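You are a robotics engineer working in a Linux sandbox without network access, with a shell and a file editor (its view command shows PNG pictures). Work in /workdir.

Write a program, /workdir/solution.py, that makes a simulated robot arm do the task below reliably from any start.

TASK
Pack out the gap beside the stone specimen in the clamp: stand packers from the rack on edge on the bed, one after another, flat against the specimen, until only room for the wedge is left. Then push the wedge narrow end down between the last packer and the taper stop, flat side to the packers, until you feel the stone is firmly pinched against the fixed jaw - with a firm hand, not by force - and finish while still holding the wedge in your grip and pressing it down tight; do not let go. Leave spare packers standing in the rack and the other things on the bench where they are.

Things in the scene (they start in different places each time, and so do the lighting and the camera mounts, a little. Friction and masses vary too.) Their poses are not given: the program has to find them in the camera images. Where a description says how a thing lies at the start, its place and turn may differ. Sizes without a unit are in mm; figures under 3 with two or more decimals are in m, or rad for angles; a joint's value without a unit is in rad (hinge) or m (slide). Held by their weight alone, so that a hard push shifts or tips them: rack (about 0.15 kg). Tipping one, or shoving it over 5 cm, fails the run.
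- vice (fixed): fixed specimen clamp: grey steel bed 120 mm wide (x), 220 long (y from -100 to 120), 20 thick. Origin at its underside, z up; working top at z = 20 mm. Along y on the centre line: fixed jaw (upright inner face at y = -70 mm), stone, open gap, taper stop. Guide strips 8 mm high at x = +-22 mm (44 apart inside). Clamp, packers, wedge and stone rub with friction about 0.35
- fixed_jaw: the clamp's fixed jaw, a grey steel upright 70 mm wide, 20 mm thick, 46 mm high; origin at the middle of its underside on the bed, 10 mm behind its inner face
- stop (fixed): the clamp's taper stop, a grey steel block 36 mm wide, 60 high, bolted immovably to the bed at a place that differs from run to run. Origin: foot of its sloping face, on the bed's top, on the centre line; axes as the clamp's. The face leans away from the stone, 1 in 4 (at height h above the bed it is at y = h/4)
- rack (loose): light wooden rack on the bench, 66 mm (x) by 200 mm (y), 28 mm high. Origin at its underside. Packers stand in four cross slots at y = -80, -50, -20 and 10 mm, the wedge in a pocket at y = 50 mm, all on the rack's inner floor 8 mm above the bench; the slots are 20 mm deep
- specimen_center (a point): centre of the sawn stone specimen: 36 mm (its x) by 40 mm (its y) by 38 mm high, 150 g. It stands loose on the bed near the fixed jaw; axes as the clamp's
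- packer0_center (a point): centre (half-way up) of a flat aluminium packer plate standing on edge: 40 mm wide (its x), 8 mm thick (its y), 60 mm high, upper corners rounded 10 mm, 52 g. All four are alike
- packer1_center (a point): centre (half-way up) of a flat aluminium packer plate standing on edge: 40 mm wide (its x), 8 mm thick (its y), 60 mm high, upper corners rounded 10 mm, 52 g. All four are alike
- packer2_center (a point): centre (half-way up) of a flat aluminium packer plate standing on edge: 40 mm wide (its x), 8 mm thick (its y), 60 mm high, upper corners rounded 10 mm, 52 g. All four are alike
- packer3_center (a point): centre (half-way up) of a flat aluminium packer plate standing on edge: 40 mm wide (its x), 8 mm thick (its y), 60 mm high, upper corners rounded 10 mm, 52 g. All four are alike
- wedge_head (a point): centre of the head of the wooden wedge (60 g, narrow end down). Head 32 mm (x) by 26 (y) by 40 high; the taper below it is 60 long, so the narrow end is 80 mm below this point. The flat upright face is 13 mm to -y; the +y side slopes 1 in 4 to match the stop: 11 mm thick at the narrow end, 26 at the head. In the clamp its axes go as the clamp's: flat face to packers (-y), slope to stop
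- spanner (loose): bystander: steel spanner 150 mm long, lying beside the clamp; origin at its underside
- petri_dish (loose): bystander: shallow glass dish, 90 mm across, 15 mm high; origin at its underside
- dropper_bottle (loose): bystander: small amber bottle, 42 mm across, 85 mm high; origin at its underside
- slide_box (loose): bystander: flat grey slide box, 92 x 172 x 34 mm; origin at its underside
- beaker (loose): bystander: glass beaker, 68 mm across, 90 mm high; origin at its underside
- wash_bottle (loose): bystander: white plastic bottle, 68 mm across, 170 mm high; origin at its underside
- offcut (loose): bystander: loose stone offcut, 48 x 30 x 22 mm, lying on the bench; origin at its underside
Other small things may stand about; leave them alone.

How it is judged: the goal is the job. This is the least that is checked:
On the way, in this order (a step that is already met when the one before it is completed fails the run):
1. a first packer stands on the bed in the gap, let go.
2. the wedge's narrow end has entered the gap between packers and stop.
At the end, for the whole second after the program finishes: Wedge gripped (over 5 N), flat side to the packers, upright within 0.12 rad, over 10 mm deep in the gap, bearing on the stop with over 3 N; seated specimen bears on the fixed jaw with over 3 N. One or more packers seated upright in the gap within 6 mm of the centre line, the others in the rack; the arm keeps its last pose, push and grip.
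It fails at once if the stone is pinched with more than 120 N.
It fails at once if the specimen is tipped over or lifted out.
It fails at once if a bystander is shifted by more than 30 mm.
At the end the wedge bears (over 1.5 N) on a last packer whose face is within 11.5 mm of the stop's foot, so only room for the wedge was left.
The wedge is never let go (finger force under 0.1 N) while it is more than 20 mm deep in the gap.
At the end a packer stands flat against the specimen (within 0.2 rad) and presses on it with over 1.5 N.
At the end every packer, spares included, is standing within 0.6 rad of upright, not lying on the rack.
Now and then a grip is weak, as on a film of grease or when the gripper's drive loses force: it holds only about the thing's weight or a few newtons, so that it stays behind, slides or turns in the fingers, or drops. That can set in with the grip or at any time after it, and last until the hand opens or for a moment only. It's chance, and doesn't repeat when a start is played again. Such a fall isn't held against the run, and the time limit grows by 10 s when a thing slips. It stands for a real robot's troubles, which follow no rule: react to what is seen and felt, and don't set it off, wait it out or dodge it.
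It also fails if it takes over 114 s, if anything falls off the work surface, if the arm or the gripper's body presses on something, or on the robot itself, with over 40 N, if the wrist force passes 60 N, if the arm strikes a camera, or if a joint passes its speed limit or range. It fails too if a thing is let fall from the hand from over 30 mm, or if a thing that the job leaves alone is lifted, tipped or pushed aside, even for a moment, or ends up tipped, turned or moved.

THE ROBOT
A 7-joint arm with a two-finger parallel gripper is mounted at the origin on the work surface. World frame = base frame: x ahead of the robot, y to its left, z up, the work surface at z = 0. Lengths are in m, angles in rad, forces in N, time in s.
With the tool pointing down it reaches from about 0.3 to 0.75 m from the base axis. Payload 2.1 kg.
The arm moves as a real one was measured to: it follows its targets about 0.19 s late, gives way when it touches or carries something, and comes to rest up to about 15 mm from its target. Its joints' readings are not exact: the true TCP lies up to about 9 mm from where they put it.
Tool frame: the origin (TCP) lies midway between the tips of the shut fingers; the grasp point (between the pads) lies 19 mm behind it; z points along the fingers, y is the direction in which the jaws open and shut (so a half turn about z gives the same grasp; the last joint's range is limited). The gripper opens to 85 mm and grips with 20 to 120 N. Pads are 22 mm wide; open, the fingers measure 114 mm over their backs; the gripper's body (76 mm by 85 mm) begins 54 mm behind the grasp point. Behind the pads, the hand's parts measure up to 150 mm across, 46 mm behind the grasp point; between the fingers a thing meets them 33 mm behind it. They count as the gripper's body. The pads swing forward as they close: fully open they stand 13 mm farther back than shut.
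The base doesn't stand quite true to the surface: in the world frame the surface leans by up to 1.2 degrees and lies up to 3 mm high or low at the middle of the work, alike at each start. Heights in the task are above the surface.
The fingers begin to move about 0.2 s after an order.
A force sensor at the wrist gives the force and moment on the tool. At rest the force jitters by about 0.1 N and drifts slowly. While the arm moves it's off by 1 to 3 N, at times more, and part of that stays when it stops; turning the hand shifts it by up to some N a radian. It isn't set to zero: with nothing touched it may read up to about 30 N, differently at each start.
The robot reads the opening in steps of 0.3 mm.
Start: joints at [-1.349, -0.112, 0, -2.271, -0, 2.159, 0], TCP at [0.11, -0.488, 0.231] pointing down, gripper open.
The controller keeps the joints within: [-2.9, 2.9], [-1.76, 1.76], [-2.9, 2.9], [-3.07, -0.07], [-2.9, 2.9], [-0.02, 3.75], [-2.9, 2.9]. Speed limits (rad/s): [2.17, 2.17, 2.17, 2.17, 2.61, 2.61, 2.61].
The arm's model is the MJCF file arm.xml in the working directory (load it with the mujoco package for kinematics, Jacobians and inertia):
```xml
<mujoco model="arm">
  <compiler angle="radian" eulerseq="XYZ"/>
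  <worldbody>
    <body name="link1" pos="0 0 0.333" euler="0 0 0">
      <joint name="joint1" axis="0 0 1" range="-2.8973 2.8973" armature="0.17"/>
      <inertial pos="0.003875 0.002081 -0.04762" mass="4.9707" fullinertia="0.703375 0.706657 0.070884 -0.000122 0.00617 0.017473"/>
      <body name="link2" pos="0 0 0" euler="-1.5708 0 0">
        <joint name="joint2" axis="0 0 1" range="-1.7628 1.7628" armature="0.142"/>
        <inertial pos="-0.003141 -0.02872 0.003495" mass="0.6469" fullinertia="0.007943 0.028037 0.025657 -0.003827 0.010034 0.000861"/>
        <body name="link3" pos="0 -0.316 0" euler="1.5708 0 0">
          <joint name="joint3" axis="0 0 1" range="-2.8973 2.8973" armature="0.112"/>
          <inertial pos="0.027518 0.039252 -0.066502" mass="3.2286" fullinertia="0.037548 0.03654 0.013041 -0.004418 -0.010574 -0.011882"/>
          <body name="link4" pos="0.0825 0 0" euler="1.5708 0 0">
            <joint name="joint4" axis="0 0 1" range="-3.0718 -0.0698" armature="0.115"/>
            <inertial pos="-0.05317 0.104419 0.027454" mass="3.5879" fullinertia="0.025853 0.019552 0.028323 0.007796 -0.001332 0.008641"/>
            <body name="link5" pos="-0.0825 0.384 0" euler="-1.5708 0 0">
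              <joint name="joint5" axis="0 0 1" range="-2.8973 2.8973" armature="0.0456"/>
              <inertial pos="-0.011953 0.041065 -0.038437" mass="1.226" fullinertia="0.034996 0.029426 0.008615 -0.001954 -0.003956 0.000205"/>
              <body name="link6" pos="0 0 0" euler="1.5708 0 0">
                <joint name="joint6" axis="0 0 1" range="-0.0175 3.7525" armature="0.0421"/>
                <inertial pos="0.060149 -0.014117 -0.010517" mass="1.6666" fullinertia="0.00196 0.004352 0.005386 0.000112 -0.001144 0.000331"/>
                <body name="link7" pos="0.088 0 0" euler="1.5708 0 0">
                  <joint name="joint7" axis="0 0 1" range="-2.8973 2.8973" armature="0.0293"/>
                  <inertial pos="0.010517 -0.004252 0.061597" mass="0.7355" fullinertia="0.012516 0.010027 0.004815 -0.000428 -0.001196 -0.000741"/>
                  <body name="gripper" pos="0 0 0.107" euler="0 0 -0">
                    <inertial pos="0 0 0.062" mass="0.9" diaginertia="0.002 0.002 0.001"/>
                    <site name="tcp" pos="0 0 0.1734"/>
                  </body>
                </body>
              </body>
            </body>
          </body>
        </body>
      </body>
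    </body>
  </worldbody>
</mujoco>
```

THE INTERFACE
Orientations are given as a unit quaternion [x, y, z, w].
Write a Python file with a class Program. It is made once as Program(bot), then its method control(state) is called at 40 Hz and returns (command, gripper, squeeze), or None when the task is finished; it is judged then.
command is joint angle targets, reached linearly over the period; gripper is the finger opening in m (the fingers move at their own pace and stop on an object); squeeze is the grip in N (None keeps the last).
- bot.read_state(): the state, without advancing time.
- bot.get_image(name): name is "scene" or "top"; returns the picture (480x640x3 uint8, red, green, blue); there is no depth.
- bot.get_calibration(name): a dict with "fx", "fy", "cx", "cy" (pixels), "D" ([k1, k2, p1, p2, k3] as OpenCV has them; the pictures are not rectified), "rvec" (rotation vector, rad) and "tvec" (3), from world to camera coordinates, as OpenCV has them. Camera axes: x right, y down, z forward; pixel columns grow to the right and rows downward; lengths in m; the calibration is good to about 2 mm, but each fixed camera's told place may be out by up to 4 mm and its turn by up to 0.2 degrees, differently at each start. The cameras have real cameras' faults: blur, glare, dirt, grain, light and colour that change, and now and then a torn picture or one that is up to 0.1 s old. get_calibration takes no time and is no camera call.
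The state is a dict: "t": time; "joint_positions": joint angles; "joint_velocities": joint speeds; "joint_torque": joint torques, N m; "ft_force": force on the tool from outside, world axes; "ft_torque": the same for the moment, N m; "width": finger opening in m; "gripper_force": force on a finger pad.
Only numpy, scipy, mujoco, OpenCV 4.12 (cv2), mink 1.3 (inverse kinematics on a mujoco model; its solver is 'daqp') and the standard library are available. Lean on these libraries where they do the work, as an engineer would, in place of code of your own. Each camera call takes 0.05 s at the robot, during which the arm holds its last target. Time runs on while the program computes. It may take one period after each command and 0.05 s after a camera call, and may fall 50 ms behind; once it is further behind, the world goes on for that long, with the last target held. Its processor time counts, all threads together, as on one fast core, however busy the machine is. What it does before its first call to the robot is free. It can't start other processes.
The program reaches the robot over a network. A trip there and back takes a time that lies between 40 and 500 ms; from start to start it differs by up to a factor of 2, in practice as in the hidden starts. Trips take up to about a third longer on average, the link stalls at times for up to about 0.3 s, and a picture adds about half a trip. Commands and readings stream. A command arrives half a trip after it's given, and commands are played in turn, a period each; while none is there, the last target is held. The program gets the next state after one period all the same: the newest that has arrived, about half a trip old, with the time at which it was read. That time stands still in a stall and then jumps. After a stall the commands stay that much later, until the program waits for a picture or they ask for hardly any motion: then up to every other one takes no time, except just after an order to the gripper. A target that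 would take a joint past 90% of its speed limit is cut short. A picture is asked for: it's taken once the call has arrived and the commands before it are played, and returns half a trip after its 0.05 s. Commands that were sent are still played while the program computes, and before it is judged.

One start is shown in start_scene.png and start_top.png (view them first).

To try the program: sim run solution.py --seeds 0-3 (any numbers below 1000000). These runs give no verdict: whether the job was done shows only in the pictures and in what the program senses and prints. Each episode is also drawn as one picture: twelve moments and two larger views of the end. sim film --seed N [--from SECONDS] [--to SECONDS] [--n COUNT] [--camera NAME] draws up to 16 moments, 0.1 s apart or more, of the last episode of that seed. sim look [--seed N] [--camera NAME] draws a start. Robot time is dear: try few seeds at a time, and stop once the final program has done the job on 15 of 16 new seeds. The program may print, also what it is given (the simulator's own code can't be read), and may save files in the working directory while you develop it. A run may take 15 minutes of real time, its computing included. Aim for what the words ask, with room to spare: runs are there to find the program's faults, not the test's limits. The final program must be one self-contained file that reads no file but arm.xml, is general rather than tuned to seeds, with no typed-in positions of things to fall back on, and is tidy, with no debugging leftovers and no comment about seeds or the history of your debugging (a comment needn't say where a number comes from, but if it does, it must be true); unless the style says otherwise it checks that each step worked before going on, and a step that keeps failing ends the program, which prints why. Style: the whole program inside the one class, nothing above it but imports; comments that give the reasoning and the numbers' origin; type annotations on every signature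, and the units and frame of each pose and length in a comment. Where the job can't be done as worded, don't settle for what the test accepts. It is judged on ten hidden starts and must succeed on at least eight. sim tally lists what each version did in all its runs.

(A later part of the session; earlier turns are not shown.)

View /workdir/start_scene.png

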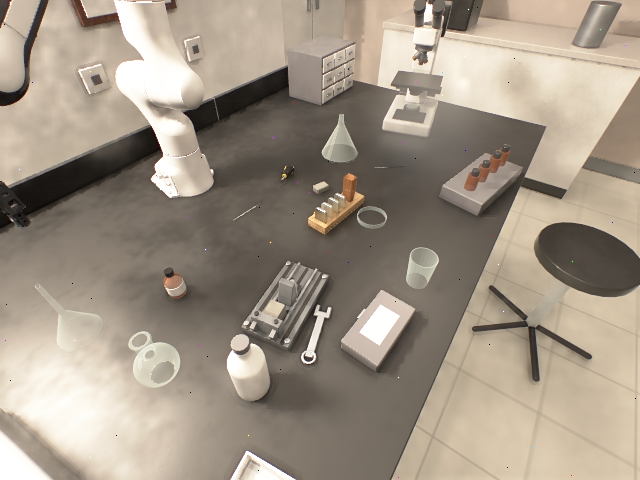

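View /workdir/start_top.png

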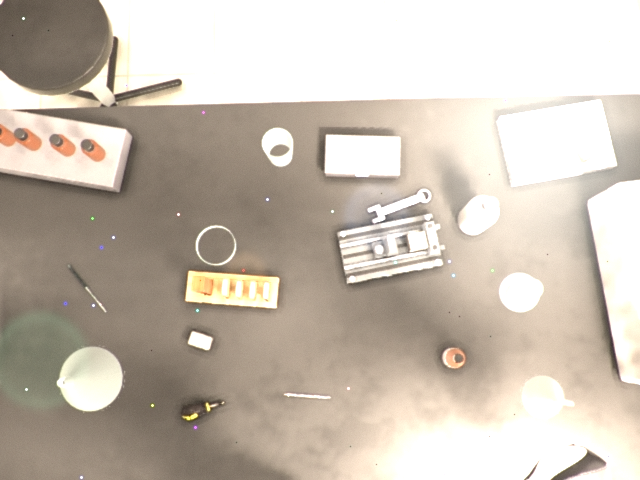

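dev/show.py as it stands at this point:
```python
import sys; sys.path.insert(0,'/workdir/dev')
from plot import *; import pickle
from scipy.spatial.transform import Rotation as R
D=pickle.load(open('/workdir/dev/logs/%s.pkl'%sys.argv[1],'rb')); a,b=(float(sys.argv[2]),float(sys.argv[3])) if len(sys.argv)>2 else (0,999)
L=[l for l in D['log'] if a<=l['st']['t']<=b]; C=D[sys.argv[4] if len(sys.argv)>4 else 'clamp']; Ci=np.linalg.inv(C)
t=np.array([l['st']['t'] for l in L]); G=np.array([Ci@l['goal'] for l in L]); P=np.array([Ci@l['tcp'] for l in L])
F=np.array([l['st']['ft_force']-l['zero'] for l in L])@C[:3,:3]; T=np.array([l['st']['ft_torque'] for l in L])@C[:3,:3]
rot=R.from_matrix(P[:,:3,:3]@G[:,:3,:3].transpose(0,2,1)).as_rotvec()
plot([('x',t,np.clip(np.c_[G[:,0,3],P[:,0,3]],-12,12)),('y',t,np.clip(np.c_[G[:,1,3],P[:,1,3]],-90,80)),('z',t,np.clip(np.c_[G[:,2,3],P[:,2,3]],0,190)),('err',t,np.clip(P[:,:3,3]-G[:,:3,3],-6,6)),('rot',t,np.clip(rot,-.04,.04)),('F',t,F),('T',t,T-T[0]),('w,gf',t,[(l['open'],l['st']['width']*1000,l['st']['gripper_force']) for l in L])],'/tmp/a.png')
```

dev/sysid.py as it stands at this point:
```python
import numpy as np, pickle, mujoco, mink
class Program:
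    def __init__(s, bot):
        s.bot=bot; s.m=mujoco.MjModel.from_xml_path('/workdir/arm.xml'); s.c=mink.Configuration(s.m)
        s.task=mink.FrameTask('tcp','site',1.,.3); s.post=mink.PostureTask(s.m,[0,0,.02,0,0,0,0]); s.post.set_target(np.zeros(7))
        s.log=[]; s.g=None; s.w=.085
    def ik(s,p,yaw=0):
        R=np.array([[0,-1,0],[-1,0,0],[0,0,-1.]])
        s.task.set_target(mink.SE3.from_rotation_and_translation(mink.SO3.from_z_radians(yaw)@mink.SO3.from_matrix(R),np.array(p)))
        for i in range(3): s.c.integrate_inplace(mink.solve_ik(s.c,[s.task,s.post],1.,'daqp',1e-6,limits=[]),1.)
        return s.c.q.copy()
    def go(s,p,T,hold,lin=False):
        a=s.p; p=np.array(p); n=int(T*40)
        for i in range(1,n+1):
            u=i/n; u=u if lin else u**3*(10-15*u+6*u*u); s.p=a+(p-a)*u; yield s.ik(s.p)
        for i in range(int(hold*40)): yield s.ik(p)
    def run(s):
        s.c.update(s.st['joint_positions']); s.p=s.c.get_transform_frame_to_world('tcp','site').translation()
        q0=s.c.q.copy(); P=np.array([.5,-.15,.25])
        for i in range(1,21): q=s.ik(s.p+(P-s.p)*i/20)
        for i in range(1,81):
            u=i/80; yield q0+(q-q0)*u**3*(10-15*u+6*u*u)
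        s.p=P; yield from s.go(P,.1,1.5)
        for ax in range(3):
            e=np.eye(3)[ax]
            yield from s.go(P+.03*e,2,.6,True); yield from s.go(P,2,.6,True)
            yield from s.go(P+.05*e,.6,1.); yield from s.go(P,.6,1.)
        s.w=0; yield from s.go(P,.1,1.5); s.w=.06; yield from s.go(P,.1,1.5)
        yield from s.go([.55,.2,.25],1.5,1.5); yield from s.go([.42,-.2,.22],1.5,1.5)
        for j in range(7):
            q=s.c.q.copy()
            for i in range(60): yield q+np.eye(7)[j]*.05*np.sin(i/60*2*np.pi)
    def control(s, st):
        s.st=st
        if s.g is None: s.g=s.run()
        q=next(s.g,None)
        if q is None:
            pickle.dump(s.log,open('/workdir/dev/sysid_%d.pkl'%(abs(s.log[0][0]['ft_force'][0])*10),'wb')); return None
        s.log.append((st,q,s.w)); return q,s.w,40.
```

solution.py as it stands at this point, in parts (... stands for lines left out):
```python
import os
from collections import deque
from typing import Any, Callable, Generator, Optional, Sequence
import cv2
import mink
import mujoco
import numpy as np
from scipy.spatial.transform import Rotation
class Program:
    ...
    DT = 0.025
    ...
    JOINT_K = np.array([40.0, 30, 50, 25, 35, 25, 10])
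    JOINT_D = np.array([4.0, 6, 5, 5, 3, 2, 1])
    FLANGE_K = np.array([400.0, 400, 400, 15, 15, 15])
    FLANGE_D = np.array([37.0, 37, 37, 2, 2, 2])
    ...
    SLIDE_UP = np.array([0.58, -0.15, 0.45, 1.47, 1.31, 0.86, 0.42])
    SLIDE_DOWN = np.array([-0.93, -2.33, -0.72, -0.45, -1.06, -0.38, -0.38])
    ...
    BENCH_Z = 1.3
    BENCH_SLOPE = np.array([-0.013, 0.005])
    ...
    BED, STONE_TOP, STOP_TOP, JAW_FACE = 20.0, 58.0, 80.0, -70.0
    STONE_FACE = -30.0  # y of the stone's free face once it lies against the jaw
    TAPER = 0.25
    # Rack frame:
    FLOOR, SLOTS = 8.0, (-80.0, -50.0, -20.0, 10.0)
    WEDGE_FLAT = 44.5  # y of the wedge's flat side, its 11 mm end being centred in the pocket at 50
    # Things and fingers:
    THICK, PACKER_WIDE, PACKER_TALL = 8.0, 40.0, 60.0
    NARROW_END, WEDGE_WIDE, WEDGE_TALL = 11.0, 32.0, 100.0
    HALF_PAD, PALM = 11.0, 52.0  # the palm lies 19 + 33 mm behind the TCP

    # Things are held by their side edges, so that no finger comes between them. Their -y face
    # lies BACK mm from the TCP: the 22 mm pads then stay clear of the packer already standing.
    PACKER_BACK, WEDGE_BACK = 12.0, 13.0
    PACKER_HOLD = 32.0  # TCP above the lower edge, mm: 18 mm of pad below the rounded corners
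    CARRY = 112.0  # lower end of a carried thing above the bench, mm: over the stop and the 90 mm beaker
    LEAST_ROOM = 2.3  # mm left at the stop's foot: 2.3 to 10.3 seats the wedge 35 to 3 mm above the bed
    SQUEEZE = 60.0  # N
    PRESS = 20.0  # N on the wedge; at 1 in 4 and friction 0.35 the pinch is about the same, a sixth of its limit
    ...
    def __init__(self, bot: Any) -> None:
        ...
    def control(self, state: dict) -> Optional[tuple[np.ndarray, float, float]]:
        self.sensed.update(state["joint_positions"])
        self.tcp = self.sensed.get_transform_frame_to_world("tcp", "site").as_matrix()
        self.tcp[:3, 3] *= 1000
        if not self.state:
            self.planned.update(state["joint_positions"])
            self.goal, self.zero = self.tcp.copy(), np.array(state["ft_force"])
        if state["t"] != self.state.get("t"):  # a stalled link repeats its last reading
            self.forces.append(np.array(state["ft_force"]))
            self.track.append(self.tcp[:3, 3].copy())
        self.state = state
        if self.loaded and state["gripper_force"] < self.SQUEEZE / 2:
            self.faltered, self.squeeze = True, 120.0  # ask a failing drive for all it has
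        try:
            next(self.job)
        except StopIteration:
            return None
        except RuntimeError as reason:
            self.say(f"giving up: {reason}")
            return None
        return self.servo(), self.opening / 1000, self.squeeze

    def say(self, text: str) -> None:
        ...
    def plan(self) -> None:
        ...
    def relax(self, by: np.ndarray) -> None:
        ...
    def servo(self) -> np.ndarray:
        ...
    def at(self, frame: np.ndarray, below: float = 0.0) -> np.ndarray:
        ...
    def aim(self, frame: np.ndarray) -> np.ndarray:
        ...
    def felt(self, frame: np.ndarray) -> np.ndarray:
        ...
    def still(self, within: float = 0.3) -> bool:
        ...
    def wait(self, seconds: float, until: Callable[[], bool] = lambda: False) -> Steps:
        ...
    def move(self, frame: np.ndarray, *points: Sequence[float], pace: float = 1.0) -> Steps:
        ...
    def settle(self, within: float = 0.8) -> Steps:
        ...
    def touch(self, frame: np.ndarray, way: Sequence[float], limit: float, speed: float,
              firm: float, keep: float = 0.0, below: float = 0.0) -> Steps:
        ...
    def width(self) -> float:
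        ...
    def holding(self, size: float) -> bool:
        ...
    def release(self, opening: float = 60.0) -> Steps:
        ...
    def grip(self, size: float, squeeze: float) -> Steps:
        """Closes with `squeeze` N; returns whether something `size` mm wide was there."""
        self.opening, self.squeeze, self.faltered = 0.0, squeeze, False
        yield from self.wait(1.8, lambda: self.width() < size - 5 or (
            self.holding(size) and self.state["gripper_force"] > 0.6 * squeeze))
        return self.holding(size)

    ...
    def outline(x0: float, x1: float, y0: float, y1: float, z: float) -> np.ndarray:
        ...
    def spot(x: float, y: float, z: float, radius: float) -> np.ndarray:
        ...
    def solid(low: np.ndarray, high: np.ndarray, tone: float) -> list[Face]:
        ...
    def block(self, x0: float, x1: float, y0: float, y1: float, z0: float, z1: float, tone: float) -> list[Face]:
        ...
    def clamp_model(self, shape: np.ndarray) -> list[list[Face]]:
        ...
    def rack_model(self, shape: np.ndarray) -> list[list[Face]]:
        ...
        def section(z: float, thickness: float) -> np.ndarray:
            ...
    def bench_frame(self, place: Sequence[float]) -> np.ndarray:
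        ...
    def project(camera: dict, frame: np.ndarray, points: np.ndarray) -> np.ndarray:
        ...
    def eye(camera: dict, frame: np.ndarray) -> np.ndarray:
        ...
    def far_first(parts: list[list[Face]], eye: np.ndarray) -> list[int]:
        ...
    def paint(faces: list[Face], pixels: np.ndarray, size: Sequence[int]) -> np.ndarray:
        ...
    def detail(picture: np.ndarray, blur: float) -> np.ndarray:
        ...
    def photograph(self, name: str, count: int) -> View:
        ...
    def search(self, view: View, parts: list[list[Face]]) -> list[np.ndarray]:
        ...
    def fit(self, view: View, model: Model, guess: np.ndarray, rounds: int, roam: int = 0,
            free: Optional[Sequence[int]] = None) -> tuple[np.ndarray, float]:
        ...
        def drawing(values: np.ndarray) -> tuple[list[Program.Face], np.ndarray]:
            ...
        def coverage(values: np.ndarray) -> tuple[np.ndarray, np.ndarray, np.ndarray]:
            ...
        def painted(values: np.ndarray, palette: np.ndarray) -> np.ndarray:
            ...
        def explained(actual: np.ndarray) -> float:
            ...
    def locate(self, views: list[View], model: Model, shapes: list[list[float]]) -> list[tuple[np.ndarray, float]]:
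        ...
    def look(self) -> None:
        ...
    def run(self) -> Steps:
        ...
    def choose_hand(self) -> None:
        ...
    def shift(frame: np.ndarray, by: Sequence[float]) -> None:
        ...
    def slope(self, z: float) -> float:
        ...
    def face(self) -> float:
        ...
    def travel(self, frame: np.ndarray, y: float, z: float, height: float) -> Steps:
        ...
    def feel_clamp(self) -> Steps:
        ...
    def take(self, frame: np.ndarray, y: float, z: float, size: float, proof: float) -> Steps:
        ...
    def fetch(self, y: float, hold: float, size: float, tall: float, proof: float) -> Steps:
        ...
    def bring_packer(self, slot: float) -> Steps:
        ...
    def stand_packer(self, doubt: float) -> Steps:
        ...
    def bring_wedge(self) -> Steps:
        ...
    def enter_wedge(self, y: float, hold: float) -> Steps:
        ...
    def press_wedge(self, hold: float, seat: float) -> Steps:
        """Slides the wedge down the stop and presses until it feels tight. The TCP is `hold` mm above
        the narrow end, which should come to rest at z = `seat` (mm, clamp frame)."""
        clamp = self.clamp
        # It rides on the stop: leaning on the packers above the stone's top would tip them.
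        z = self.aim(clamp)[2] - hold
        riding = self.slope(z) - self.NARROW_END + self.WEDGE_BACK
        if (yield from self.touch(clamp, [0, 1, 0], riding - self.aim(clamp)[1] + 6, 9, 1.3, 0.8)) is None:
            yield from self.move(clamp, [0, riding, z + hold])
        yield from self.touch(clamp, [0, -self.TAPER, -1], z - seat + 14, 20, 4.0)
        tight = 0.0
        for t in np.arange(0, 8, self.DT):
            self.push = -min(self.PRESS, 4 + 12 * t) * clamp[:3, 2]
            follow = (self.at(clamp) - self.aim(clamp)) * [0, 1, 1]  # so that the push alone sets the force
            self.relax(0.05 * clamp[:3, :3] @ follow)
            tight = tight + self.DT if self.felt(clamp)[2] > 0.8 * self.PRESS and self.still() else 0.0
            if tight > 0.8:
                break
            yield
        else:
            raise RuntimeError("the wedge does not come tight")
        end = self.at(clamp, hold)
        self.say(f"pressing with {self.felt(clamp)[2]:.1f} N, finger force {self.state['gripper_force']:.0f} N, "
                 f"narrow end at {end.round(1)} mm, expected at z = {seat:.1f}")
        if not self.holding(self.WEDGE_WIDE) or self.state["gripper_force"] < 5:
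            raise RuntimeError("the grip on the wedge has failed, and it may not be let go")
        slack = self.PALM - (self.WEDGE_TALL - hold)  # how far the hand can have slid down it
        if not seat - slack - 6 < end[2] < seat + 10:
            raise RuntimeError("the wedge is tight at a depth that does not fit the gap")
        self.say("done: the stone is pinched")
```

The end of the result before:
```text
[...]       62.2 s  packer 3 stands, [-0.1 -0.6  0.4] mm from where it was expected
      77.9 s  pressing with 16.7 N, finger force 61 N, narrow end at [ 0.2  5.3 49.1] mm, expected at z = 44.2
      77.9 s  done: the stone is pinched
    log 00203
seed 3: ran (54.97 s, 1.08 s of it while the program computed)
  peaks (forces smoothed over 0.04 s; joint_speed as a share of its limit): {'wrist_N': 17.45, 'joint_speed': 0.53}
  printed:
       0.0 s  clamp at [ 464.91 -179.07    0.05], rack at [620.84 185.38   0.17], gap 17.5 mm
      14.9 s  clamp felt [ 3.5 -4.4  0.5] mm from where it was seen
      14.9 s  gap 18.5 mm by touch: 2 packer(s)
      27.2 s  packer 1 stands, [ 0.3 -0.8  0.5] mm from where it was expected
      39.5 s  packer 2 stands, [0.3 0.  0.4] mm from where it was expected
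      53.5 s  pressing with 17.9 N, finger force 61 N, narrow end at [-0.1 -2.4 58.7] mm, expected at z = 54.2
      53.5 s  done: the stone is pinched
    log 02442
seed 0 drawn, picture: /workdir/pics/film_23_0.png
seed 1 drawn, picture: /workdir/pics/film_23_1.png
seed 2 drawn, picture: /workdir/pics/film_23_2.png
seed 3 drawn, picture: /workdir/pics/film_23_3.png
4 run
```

```bash
cd /workdir; python dev/show.py 00203 47 56 rack; cp /tmp/a.png /tmp/b.png; python dev/show.py 00744 40 60
```

View /tmp/a.png

View /tmp/b.png

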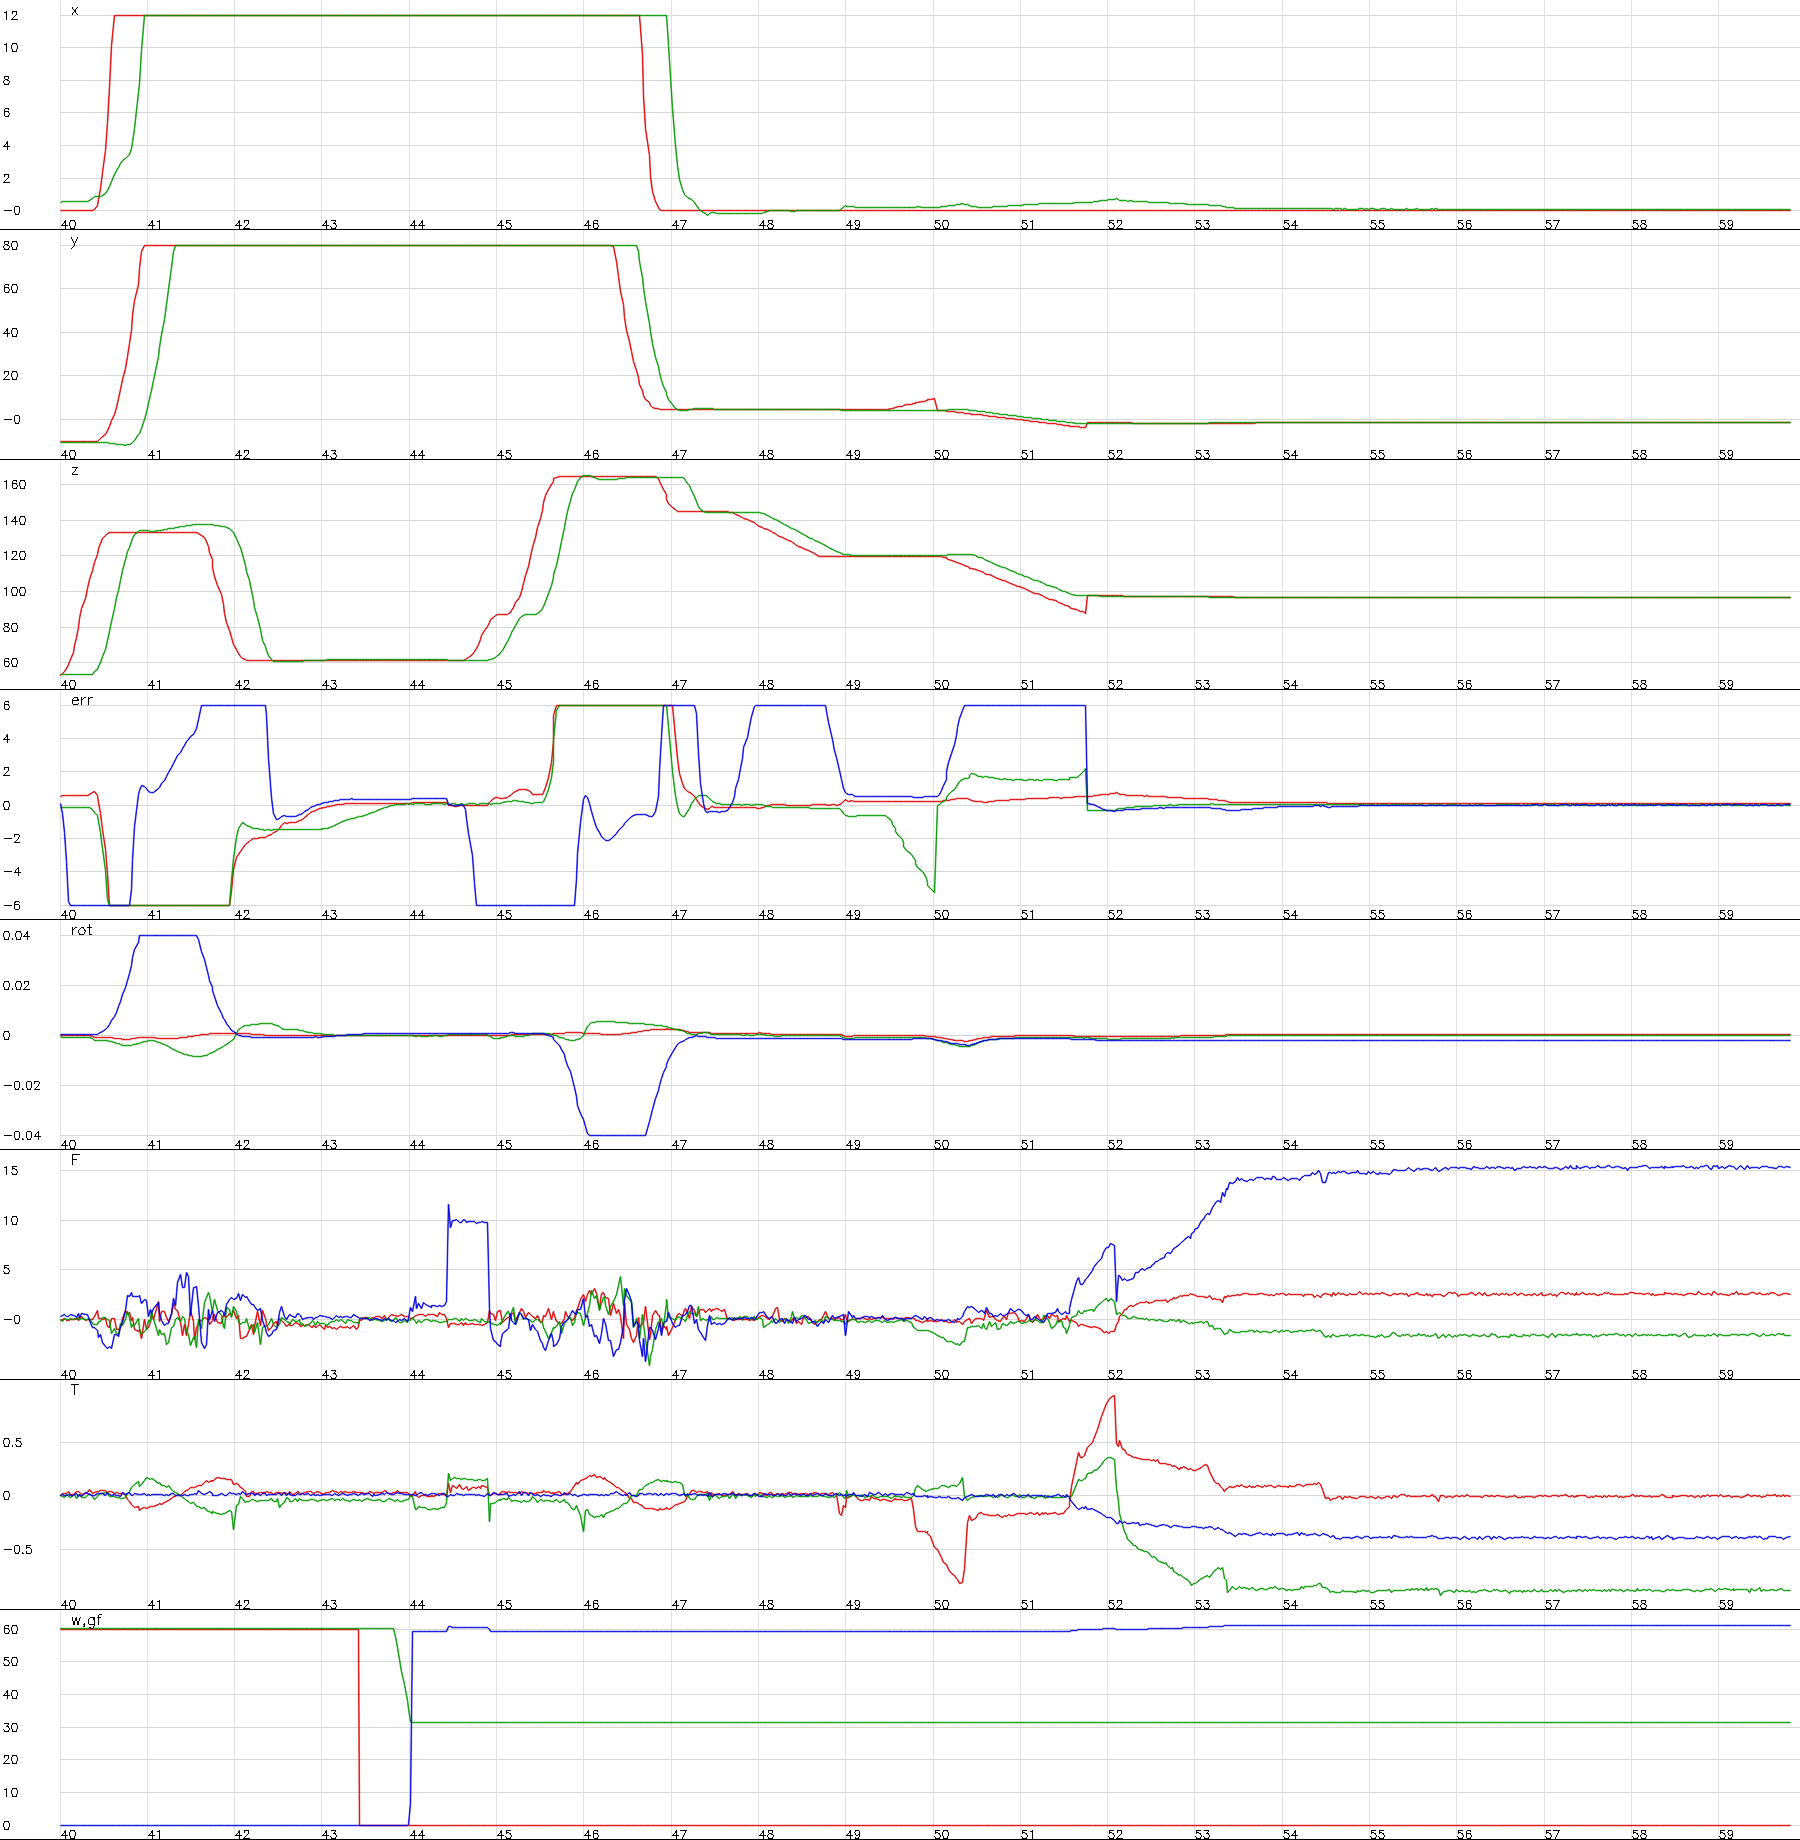

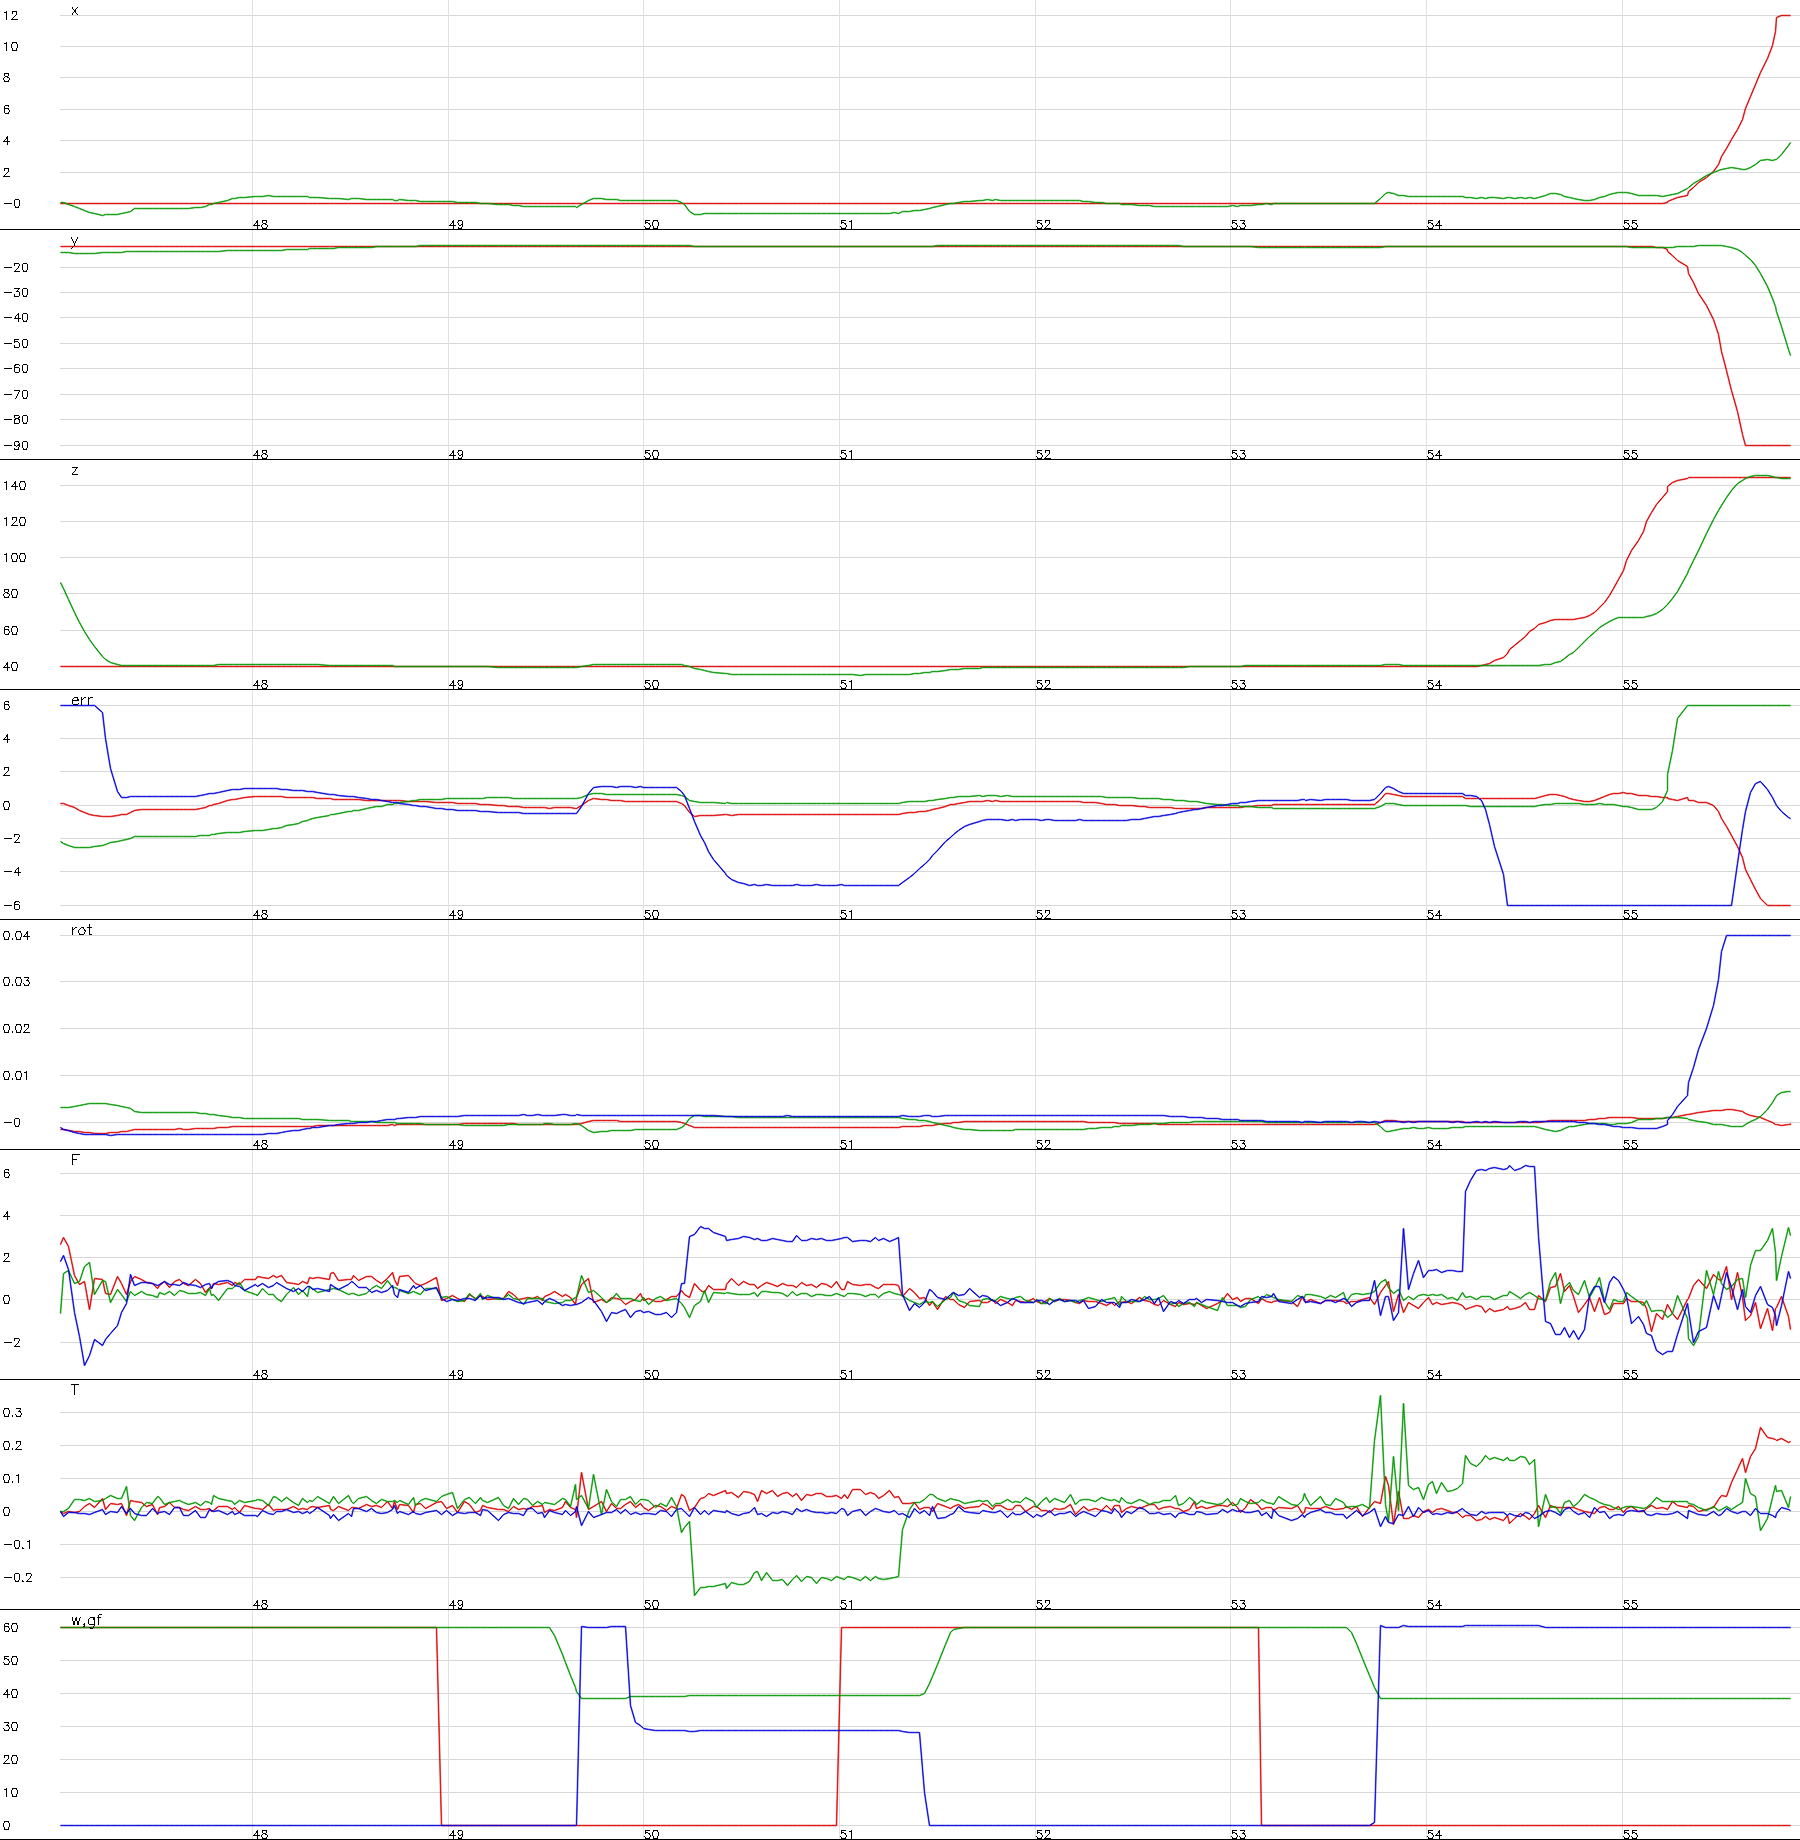

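```bash
cd /workdir; python - <<'E'
s=open('solution.py').read()
s=s.replace('''        if self.loaded and state["gripper_force"] < self.SQUEEZE / 2:
            self.faltered, self.squeeze = True, 120.0  # ask a failing drive for all it has
''','''        self.faltered |= self.loaded and state["gripper_force"] < 0.75 * self.squeeze
''')
s=s.replace('''        self.opening, self.squeeze, self.faltered = 0.0, squeeze, False
        yield from self.wait(1.8, lambda: self.width() < size - 5 or (
            self.holding(size) and self.state["gripper_force"] > 0.6 * squeeze))''','''        self.opening, self.squeeze, self.faltered = 0.0, squeeze, False
        yield from self.wait(1.8, lambda: self.width() < size - 5 or (
            self.holding(size) and self.state["gripper_force"] > 0.8 * squeeze))''')
s=s.replace('''    HALF_PAD, PALM = 11.0, 52.0  # the palm lies 19 + 33 mm behind the TCP
''','''    PALM = 52.0  # 19 + 33 mm behind the TCP
    HALF_TIP = 10.4  # half a fingertip as a feeler: 11 by the text, 0.6 less going by the depths wedges seated at
''').replace("HALF_PAD","HALF_TIP")
s=s.replace('''        tight = 0.0
        for t in np.arange(0, 8, self.DT):
            self.push = -min(self.PRESS, 4 + 12 * t) * clamp[:3, 2]
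''','''        effort, tight = 4.0, 0.0  # N, s
        for _ in range(round(8 / self.DT)):
            # The joints' friction takes some newtons of the effort, so the wrist's reading sets it.
            effort = min(effort + self.DT * min(1.2 * (self.PRESS - self.felt(clamp)[2]), 12), 1.5 * self.PRESS)
            self.push = -effort * clamp[:3, 2]
''').replace("> 0.8 * self.PRESS and","> 0.85 * self.PRESS and")
open('solution.py','w').write(s)
E
cat > dev/mock.py <<'E'
"""Stand-in simulator built from the task text and the identified servo; only for exercising recovery logic."""
import sys; sys.path[:0]=['/workdir']
import numpy as np, mujoco, solution, re, io, contextlib
from multiprocessing import Pool
P=solution.Program
def bx(x0,x1,y0,y1,z0,z1,extra=''): return '<geom type="box" pos="%g %g %g" size="%g %g %g" %s/>'%(*(np.array([x0+x1,y0+y1,z0+z1,x1-x0,y1-y0,z1-z0])/2000),extra)
def verts(v): return ' '.join('%g'%x for x in np.ravel(v)/1000)
def build(r,gap):
    C=[r.uniform(440,600),r.uniform(-260,-90),r.uniform(-.33,.33)]; R=[r.uniform(430,640),r.uniform(100,270),r.uniform(-.3,.3)]
    def W(F,p):
        c,s=np.cos(F[2]),np.sin(F[2]); return 'pos="%g %g %g" euler="0 0 %g"'%((F[0]+c*p[0]-s*p[1])/1000,(F[1]+s*p[0]+c*p[1])/1000,p[2]/1000,F[2])
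    ys=gap-30; a=np.linspace(0,np.pi/2,5)
    pk=[[sx*x,y,z] for sx in(-1,1) for y in(-4,4) for x,z in [(20,-30)]+list(zip(10+10*np.cos(a),20+10*np.sin(a)))]
    wd=[[x,y,z] for x in(-16,16) for y,z in((-13,20),(13,20),(13,-20),(-2,-80),(-13,-80))]
    st=[[x,y,z] for x in(-18,18) for y,z in((0,0),(15,60),(29,60),(32,0))]
    w='<geom type="plane" size="2 2 .1" friction=".6"/><body name="clamp" %s>'%W(C,(0,0,0))+bx(-60,60,-100,120,0,20)+bx(-35,35,-90,-70,20,66,'name="jaw"')+bx(22,28,-70,120,20,28)+bx(-28,-22,-70,120,20,28)+'<geom name="stop" type="mesh" mesh="st" pos="0 %g .02"/></body>'%(ys/1000)
    w+='<body name="stone" %s><freejoint/>'%W(C,(r.uniform(-2,2),-50+r.uniform(.5,3.5),39))+bx(-18,18,-20,20,-19,19,'name="stone" mass=".15"')+'</body>'
    e=[-100]+[y+d for y in P.SLOTS for d in(-5.5,5.5)]+[43,61.5,100]; m='mass=".015"'
    w+='<body name="rack" %s><freejoint/>'%W(R,(0,0,0))+bx(-33,33,-100,100,0,8,m)+bx(-33,-22,-100,100,8,28,m)+bx(22,33,-100,100,8,28,m)+''.join(bx(-22,22,e[i],e[i+1],8,28,m) for i in range(0,12,2))+'</body>'
    for i,y in enumerate(P.SLOTS): w+='<body name="p%d" %s><freejoint/><geom name="p%d" type="mesh" mesh="pk" mass=".052"/></body>'%(i,W(R,(0,y,38)),i)
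    w+='<body name="wedge" %s><freejoint/><geom name="wedge" type="mesh" mesh="wd" mass=".06" rgba=".8 .4 .2 1"/></body>'%W(R,(0,57.5,88))
    g=bx(-38,38,-42,42,40,100,'name="body"')+bx(-19,19,-30,30,100,121.4,'name="palm"')
    for n,s in(('l',1),('r',-1)):
        g+='<body name="%s"><joint name="%s" type="slide" axis="0 %d 0" range="0 .0425" armature=".5"/><inertial pos="0 0 .15" mass=".001" diaginertia="1e-6 1e-6 1e-6"/>'%(n,n,s)+bx(-10.6,10.6,min(0,7*s),max(0,7*s),135.4,172.9,'name="%s" priority="1" friction=".8"'%n)+'</body>'
    x=open('/workdir/arm.xml').read().replace('<site name="tcp"',g+'<site name="tcp"').replace('</worldbody>',w+'</worldbody><equality><joint joint1="l" joint2="r" solref=".004 1"/></equality><contact><exclude body1="l" body2="r"/></contact><sensor><force site="tcp"/><torque site="tcp"/></sensor>')
    x=x.replace('<worldbody>','<option timestep="0.00125" cone="elliptic" impratio="10" noslip_iterations="2" integrator="implicitfast"/><default><geom friction=".35" solref=".005 1" solimp=".95 .99 .001"/></default><asset><mesh name="pk" vertex="%s"/><mesh name="wd" vertex="%s"/><mesh name="st" vertex="%s"/></asset><worldbody>'%(verts(pk),verts(wd),verts(st)))
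    return mujoco.MjModel.from_xml_string(x),C,R
def run(a):
    seed,fault=a; r=np.random.default_rng(seed); gap=8*r.integers(1,4)+r.uniform(3,9.5); m,C,R=build(r,gap); d=mujoco.MjData(m)
    m.dof_frictionloss[:7]=(P.SLIDE_UP-P.SLIDE_DOWN)/2*r.uniform(1,1.1,7); m.dof_solimp[:7,:2]=.999; m.dof_solref[:7,0]=.004
    d.qpos[:9]=[-1.349,-.112,0,-2.271,0,2.159,0,.0425,.0425]; mujoco.mj_forward(m,d)
    class Q(P):
        BENCH_Z=0; BENCH_SLOPE=np.zeros(2)
        def look(s):
            e=np.r_[r.normal(0,2,2),0]; s.clamp=s.bench_frame(C+e+[0,0,r.normal(0,.01)]); s.rack=s.bench_frame(R+e+r.normal(0,[1.2,1.8,.01])); s.stop=gap-30+r.normal(0,.6)
        def say(s,t): msgs.append('%5.1f %s'%(s.state['t'],t))
    msgs=[]; p=Q(None); lag=r.integers(4,9); cmds=[(d.qpos[:7].copy(),.085,20.)]*(lag+9); states=[]; prev=d.qpos[:7].copy(); gb=m.body('gripper').id
    pads=[m.geom('l').id,m.geom('r').id]; J=np.zeros((6,7+m.nv-7)); f6=np.zeros(6); grips=0; tg=None; closed=False; weak=False; ft=np.zeros(3); gf=0; fails=set(); done=None; cl=m.body('clamp').id; peak=0; fpos=.0425
    n=int((gap-2.3)//8)
    if fault: which,when,cap,dur,frac=fault; which=n if which=='w' else 0 if which=='f' else n-1
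    def loc(b,v=(0,0,0),ref=cl): Rr=d.xmat[ref].reshape(3,3); B=d.body(b); return Rr.T@(B.xpos+B.xmat.reshape(3,3)@np.array(v)/1000-d.xpos[ref])*1000
    def force(a,b):
        t=0; a=m.geom(a).id; b=m.geom(b).id
        for i in np.nonzero(((d.contact.geom1==a)&(d.contact.geom2==b))|((d.contact.geom1==b)&(d.contact.geom2==a)))[0]: mujoco.mj_contactForce(m,d,i,f6); t+=f6[0]
        return t
    trace=[]
    for k in range(40*124):
        states.append(dict(t=d.time,joint_positions=d.qpos[:7].copy(),ft_force=ft+r.normal(0,.1+min(2,8*np.abs(d.qvel[:7]).max()),3)*.7,ft_torque=tq.copy() if k else np.zeros(3),width=2*d.qpos[7]-3e-5*gf,gripper_force=gf))
        if done is None:
            c=p.control(states[max(0,k-lag)])
            if c is None: done=k
        cmds.append(c if done is None else cmds[-1])
        if done is not None and k>done+50: break
        q=cmds[-lag-1][0]; _,op,sq=cmds[-lag-9]
        if op>.02: closed=False; tg=None
        elif not closed and gf>40: closed=True; tg=d.time if fault and grips==which else None; grips+=1
        weak=tg is not None and tg+when<d.time<tg+when+dur
        if weak: sq=sq*frac
        m.geom_friction[pads,0]=cap/(2*sq) if weak else .8
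        for i in range(20):
            mujoco.mj_jacBody(m,d,J[:3],J[3:],gb); A=J[:,:7]; e=prev+(q-prev)*(i+1)/20-d.qpos[:7]; v=d.qvel[:7]
            d.qfrc_applied[:7]=d.qfrc_bias[:7]+P.JOINT_K*e-P.JOINT_D*v+A.T@(P.FLANGE_K*(A@e)-P.FLANGE_D*(A@v))-(P.SLIDE_UP+P.SLIDE_DOWN)/2
            d.qfrc_applied[7:9]=np.clip(300*(np.clip(40*(op/2-d.qpos[7]),-.07,.07)-d.qvel[7]),-sq,sq) if op>.001 or gf<3 else -sq-100*d.qvel[7]
            mujoco.mj_step(m,d)
        prev=q; mujoco.mj_rnePostConstraint(m,d); ft=sum(d.cfrc_ext[b,3:] for b in(gb,gb+1,gb+2)); tq=np.zeros(3)
        gf=sum(force('l',o) for o in('p0','p1','p2','p3','wedge','stop'))
        peak=max(peak,np.linalg.norm(ft)); tip=loc('wedge',(0,-7.5,-80))
        if abs(tip[0])<30 and abs(tip[1])<40 and tip[2]<60 and gf<.1: fails.add('letgo')
        trace.append(d.qpos.copy())
    up=lambda b:np.arccos(min(1,d.body(b).xmat[8])); ing=[i for i in range(4) if abs(loc('p%d'%i)[0])<6 and abs(loc('p%d'%i)[1])<45 and abs(loc('p%d'%i)[2]-50)<3]
    if gf<5: fails.add('grip')
    if up('wedge')>.12: fails.add('wtilt')
    if force('wedge','stop')<3 or force('stone','jaw')<3: fails.add('loose')
    if len(ing)!=n: fails.add('count')
    if any(up('p%d'%i)>(.15 if i in ing else .6) for i in range(4)): fails.add('ptilt')
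    if done is None: fails.add('time')
    if peak>40: fails.add('force')
    return a,fails,'gap %.1f t %.0f peak %.0f pinch %.0f tilts %s'%(gap,d.time,peak,force('stone','jaw'),np.round([up('p%d'%i) for i in range(4)]+[up('wedge')],2)),msgs
if __name__=='__main__':
    jobs=eval(sys.argv[1]); verbose=len(sys.argv)>2; bad=0
    with Pool(4) as pool:
        for a,f,s,msgs in pool.imap(run,jobs):
            bad+=bool(f); print(a,'FAIL '+str(f) if f else 'ok',s,'' if 'done' in msgs[-1] else msgs[-1],flush=True)
            if verbose and (f or sys.argv[2]=='v'): print('\n'.join('      '+x for x in msgs[2:]))
    print(bad,'of',len(jobs),'failed')
E
export OMP_NUM_THREADS=1 OPENBLAS_NUM_THREADS=1; time python dev/mock.py "[(s,None) for s in range(8)]" v
```

```text
(0, None) FAIL {'grip', 'count', 'loose'} gap 28.8 t 30 peak 32 pinch 0 tilts [0.   0.   0.   0.   0.07]  28.8 giving up: the grip stays weak
       19.9 weak grip (slid 0.1 mm, finger force 60 N): gripping again
       22.7 weak grip (slid 0.0 mm, finger force 60 N): gripping again
       25.4 weak grip (slid 0.0 mm, finger force 60 N): gripping again
       28.1 weak grip (slid 0.0 mm, finger force 60 N): gripping again
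       28.8 giving up: the grip stays weak
(1, None) FAIL {'ptilt', 'loose', 'wtilt'} gap 25.2 t 55 peak 36 pinch 0 tilts [0.25 0.24 0.   0.   1.72] 
       25.5 packer 1 stands, [ 1.5 -4.3  0.1] mm from where it was expected
       38.1 packer 2 stands, [ 1.3 -0.6  0.1] mm from where it was expected
       54.1 pressing with 21.5 N, finger force 59 N, narrow end at [-0.3  2.5 39.4] mm, expected at z = 30.1
       54.1 done: the stone is pinched
(2, None) FAIL {'grip', 'count', 'loose'} gap 28.9 t 28 peak 23 pinch 0 tilts [0.   0.   0.   0.   0.07]  26.4 giving up: the grip stays weak
       18.3 weak grip (slid 0.1 mm, finger force 60 N): gripping again
       20.8 weak grip (slid 0.0 mm, finger force 60 N): gripping again
       23.3 weak grip (slid 0.0 mm, finger force 60 N): gripping again
       25.8 weak grip (slid 0.0 mm, finger force 60 N): gripping again
       26.4 giving up: the grip stays weak
(3, None) FAIL {'grip', 'count', 'loose', 'force'} gap 28.5 t 26 peak 42 pinch 0 tilts [0.   0.   0.   0.   0.07]  24.6 giving up: the grip stays weak
       16.8 weak grip (slid 0.1 mm, finger force 60 N): gripping again
       19.3 weak grip (slid 0.1 mm, finger force 60 N): gripping again
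       21.7 weak grip (slid 0.0 mm, finger force 60 N): gripping again
       24.1 weak grip (slid 0.0 mm, finger force 60 N): gripping again
       24.6 giving up: the grip stays weak
(4, None) FAIL {'ptilt', 'loose', 'wtilt'} gap 30.3 t 78 peak 29 pinch 0 tilts [0.   0.15 0.25 0.   2.06]  76.9 giving up: the wedge is tight at a depth that does not fit the gap
       28.4 packer 1 stands, [0.7 2.1 0.4] mm from where it was expected
       42.7 packer 2 stands, [ 0.7 -0.2 -0.1] mm from where it was expected
       57.1 packer 3 stands, [ 0.3 -0.1 -0. ] mm from where it was expected
       76.9 pressing with 29.6 N, finger force 63 N, narrow end at [-8.4 66.6  3.4] mm, expected at z = 40.5
       76.9 giving up: the wedge is tight at a depth that does not fit the gap
(5, None) FAIL {'grip', 'count', 'loose'} gap 32.3 t 30 peak 21 pinch 0 tilts [0.   0.   0.   0.   0.07]  29.0 giving up: the grip stays weak
       19.8 weak grip (slid 0.0 mm, finger force 60 N): gripping again
       22.6 weak grip (slid 0.1 mm, finger force 60 N): gripping again
       25.4 weak grip (slid 0.0 mm, finger force 60 N): gripping again
       28.2 weak grip (slid 0.1 mm, finger force 60 N): gripping again
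       29.0 giving up: the grip stays weak
(6, None) FAIL {'force', 'ptilt', 'loose', 'wtilt'} gap 21.2 t 56 peak 43 pinch 0 tilts [0.25 0.26 0.   0.   1.25]  54.8 giving up: the wedge is tight at a depth that does not fit the gap
       26.2 packer 1 stands, [-0.1  0.4  0.1] mm from where it was expected
       39.1 packer 2 stands, [ 0.3 -0.1 -0.2] mm from where it was expected
       54.8 pressing with 30.3 N, finger force 66 N, narrow end at [-11.1  12.   29.6] mm, expected at z = 45.6
       54.8 giving up: the wedge is tight at a depth that does not fit the gap
(7, None) FAIL {'grip', 'count', 'loose'} gap 32.8 t 43 peak 20 pinch 0 tilts [0.   0.   0.   0.   0.08]  41.4 giving up: the grip stays weak
       26.4 packer 1 stands, [ 0.3  1.5 -0.1] mm from where it was expected
       32.5 weak grip (slid 0.0 mm, finger force 60 N): gripping again
       35.2 weak grip (slid 0.1 mm, finger force 60 N): gripping again
       37.9 weak grip (slid 0.0 mm, finger force 60 N): gripping again
       40.7 weak grip (slid 0.0 mm, finger force 60 N): gripping again
       41.4 giving up: the grip stays weak
8 of 8 failed

real	0m20.306s
user	1m7.484s
sys	0m0.185s
```

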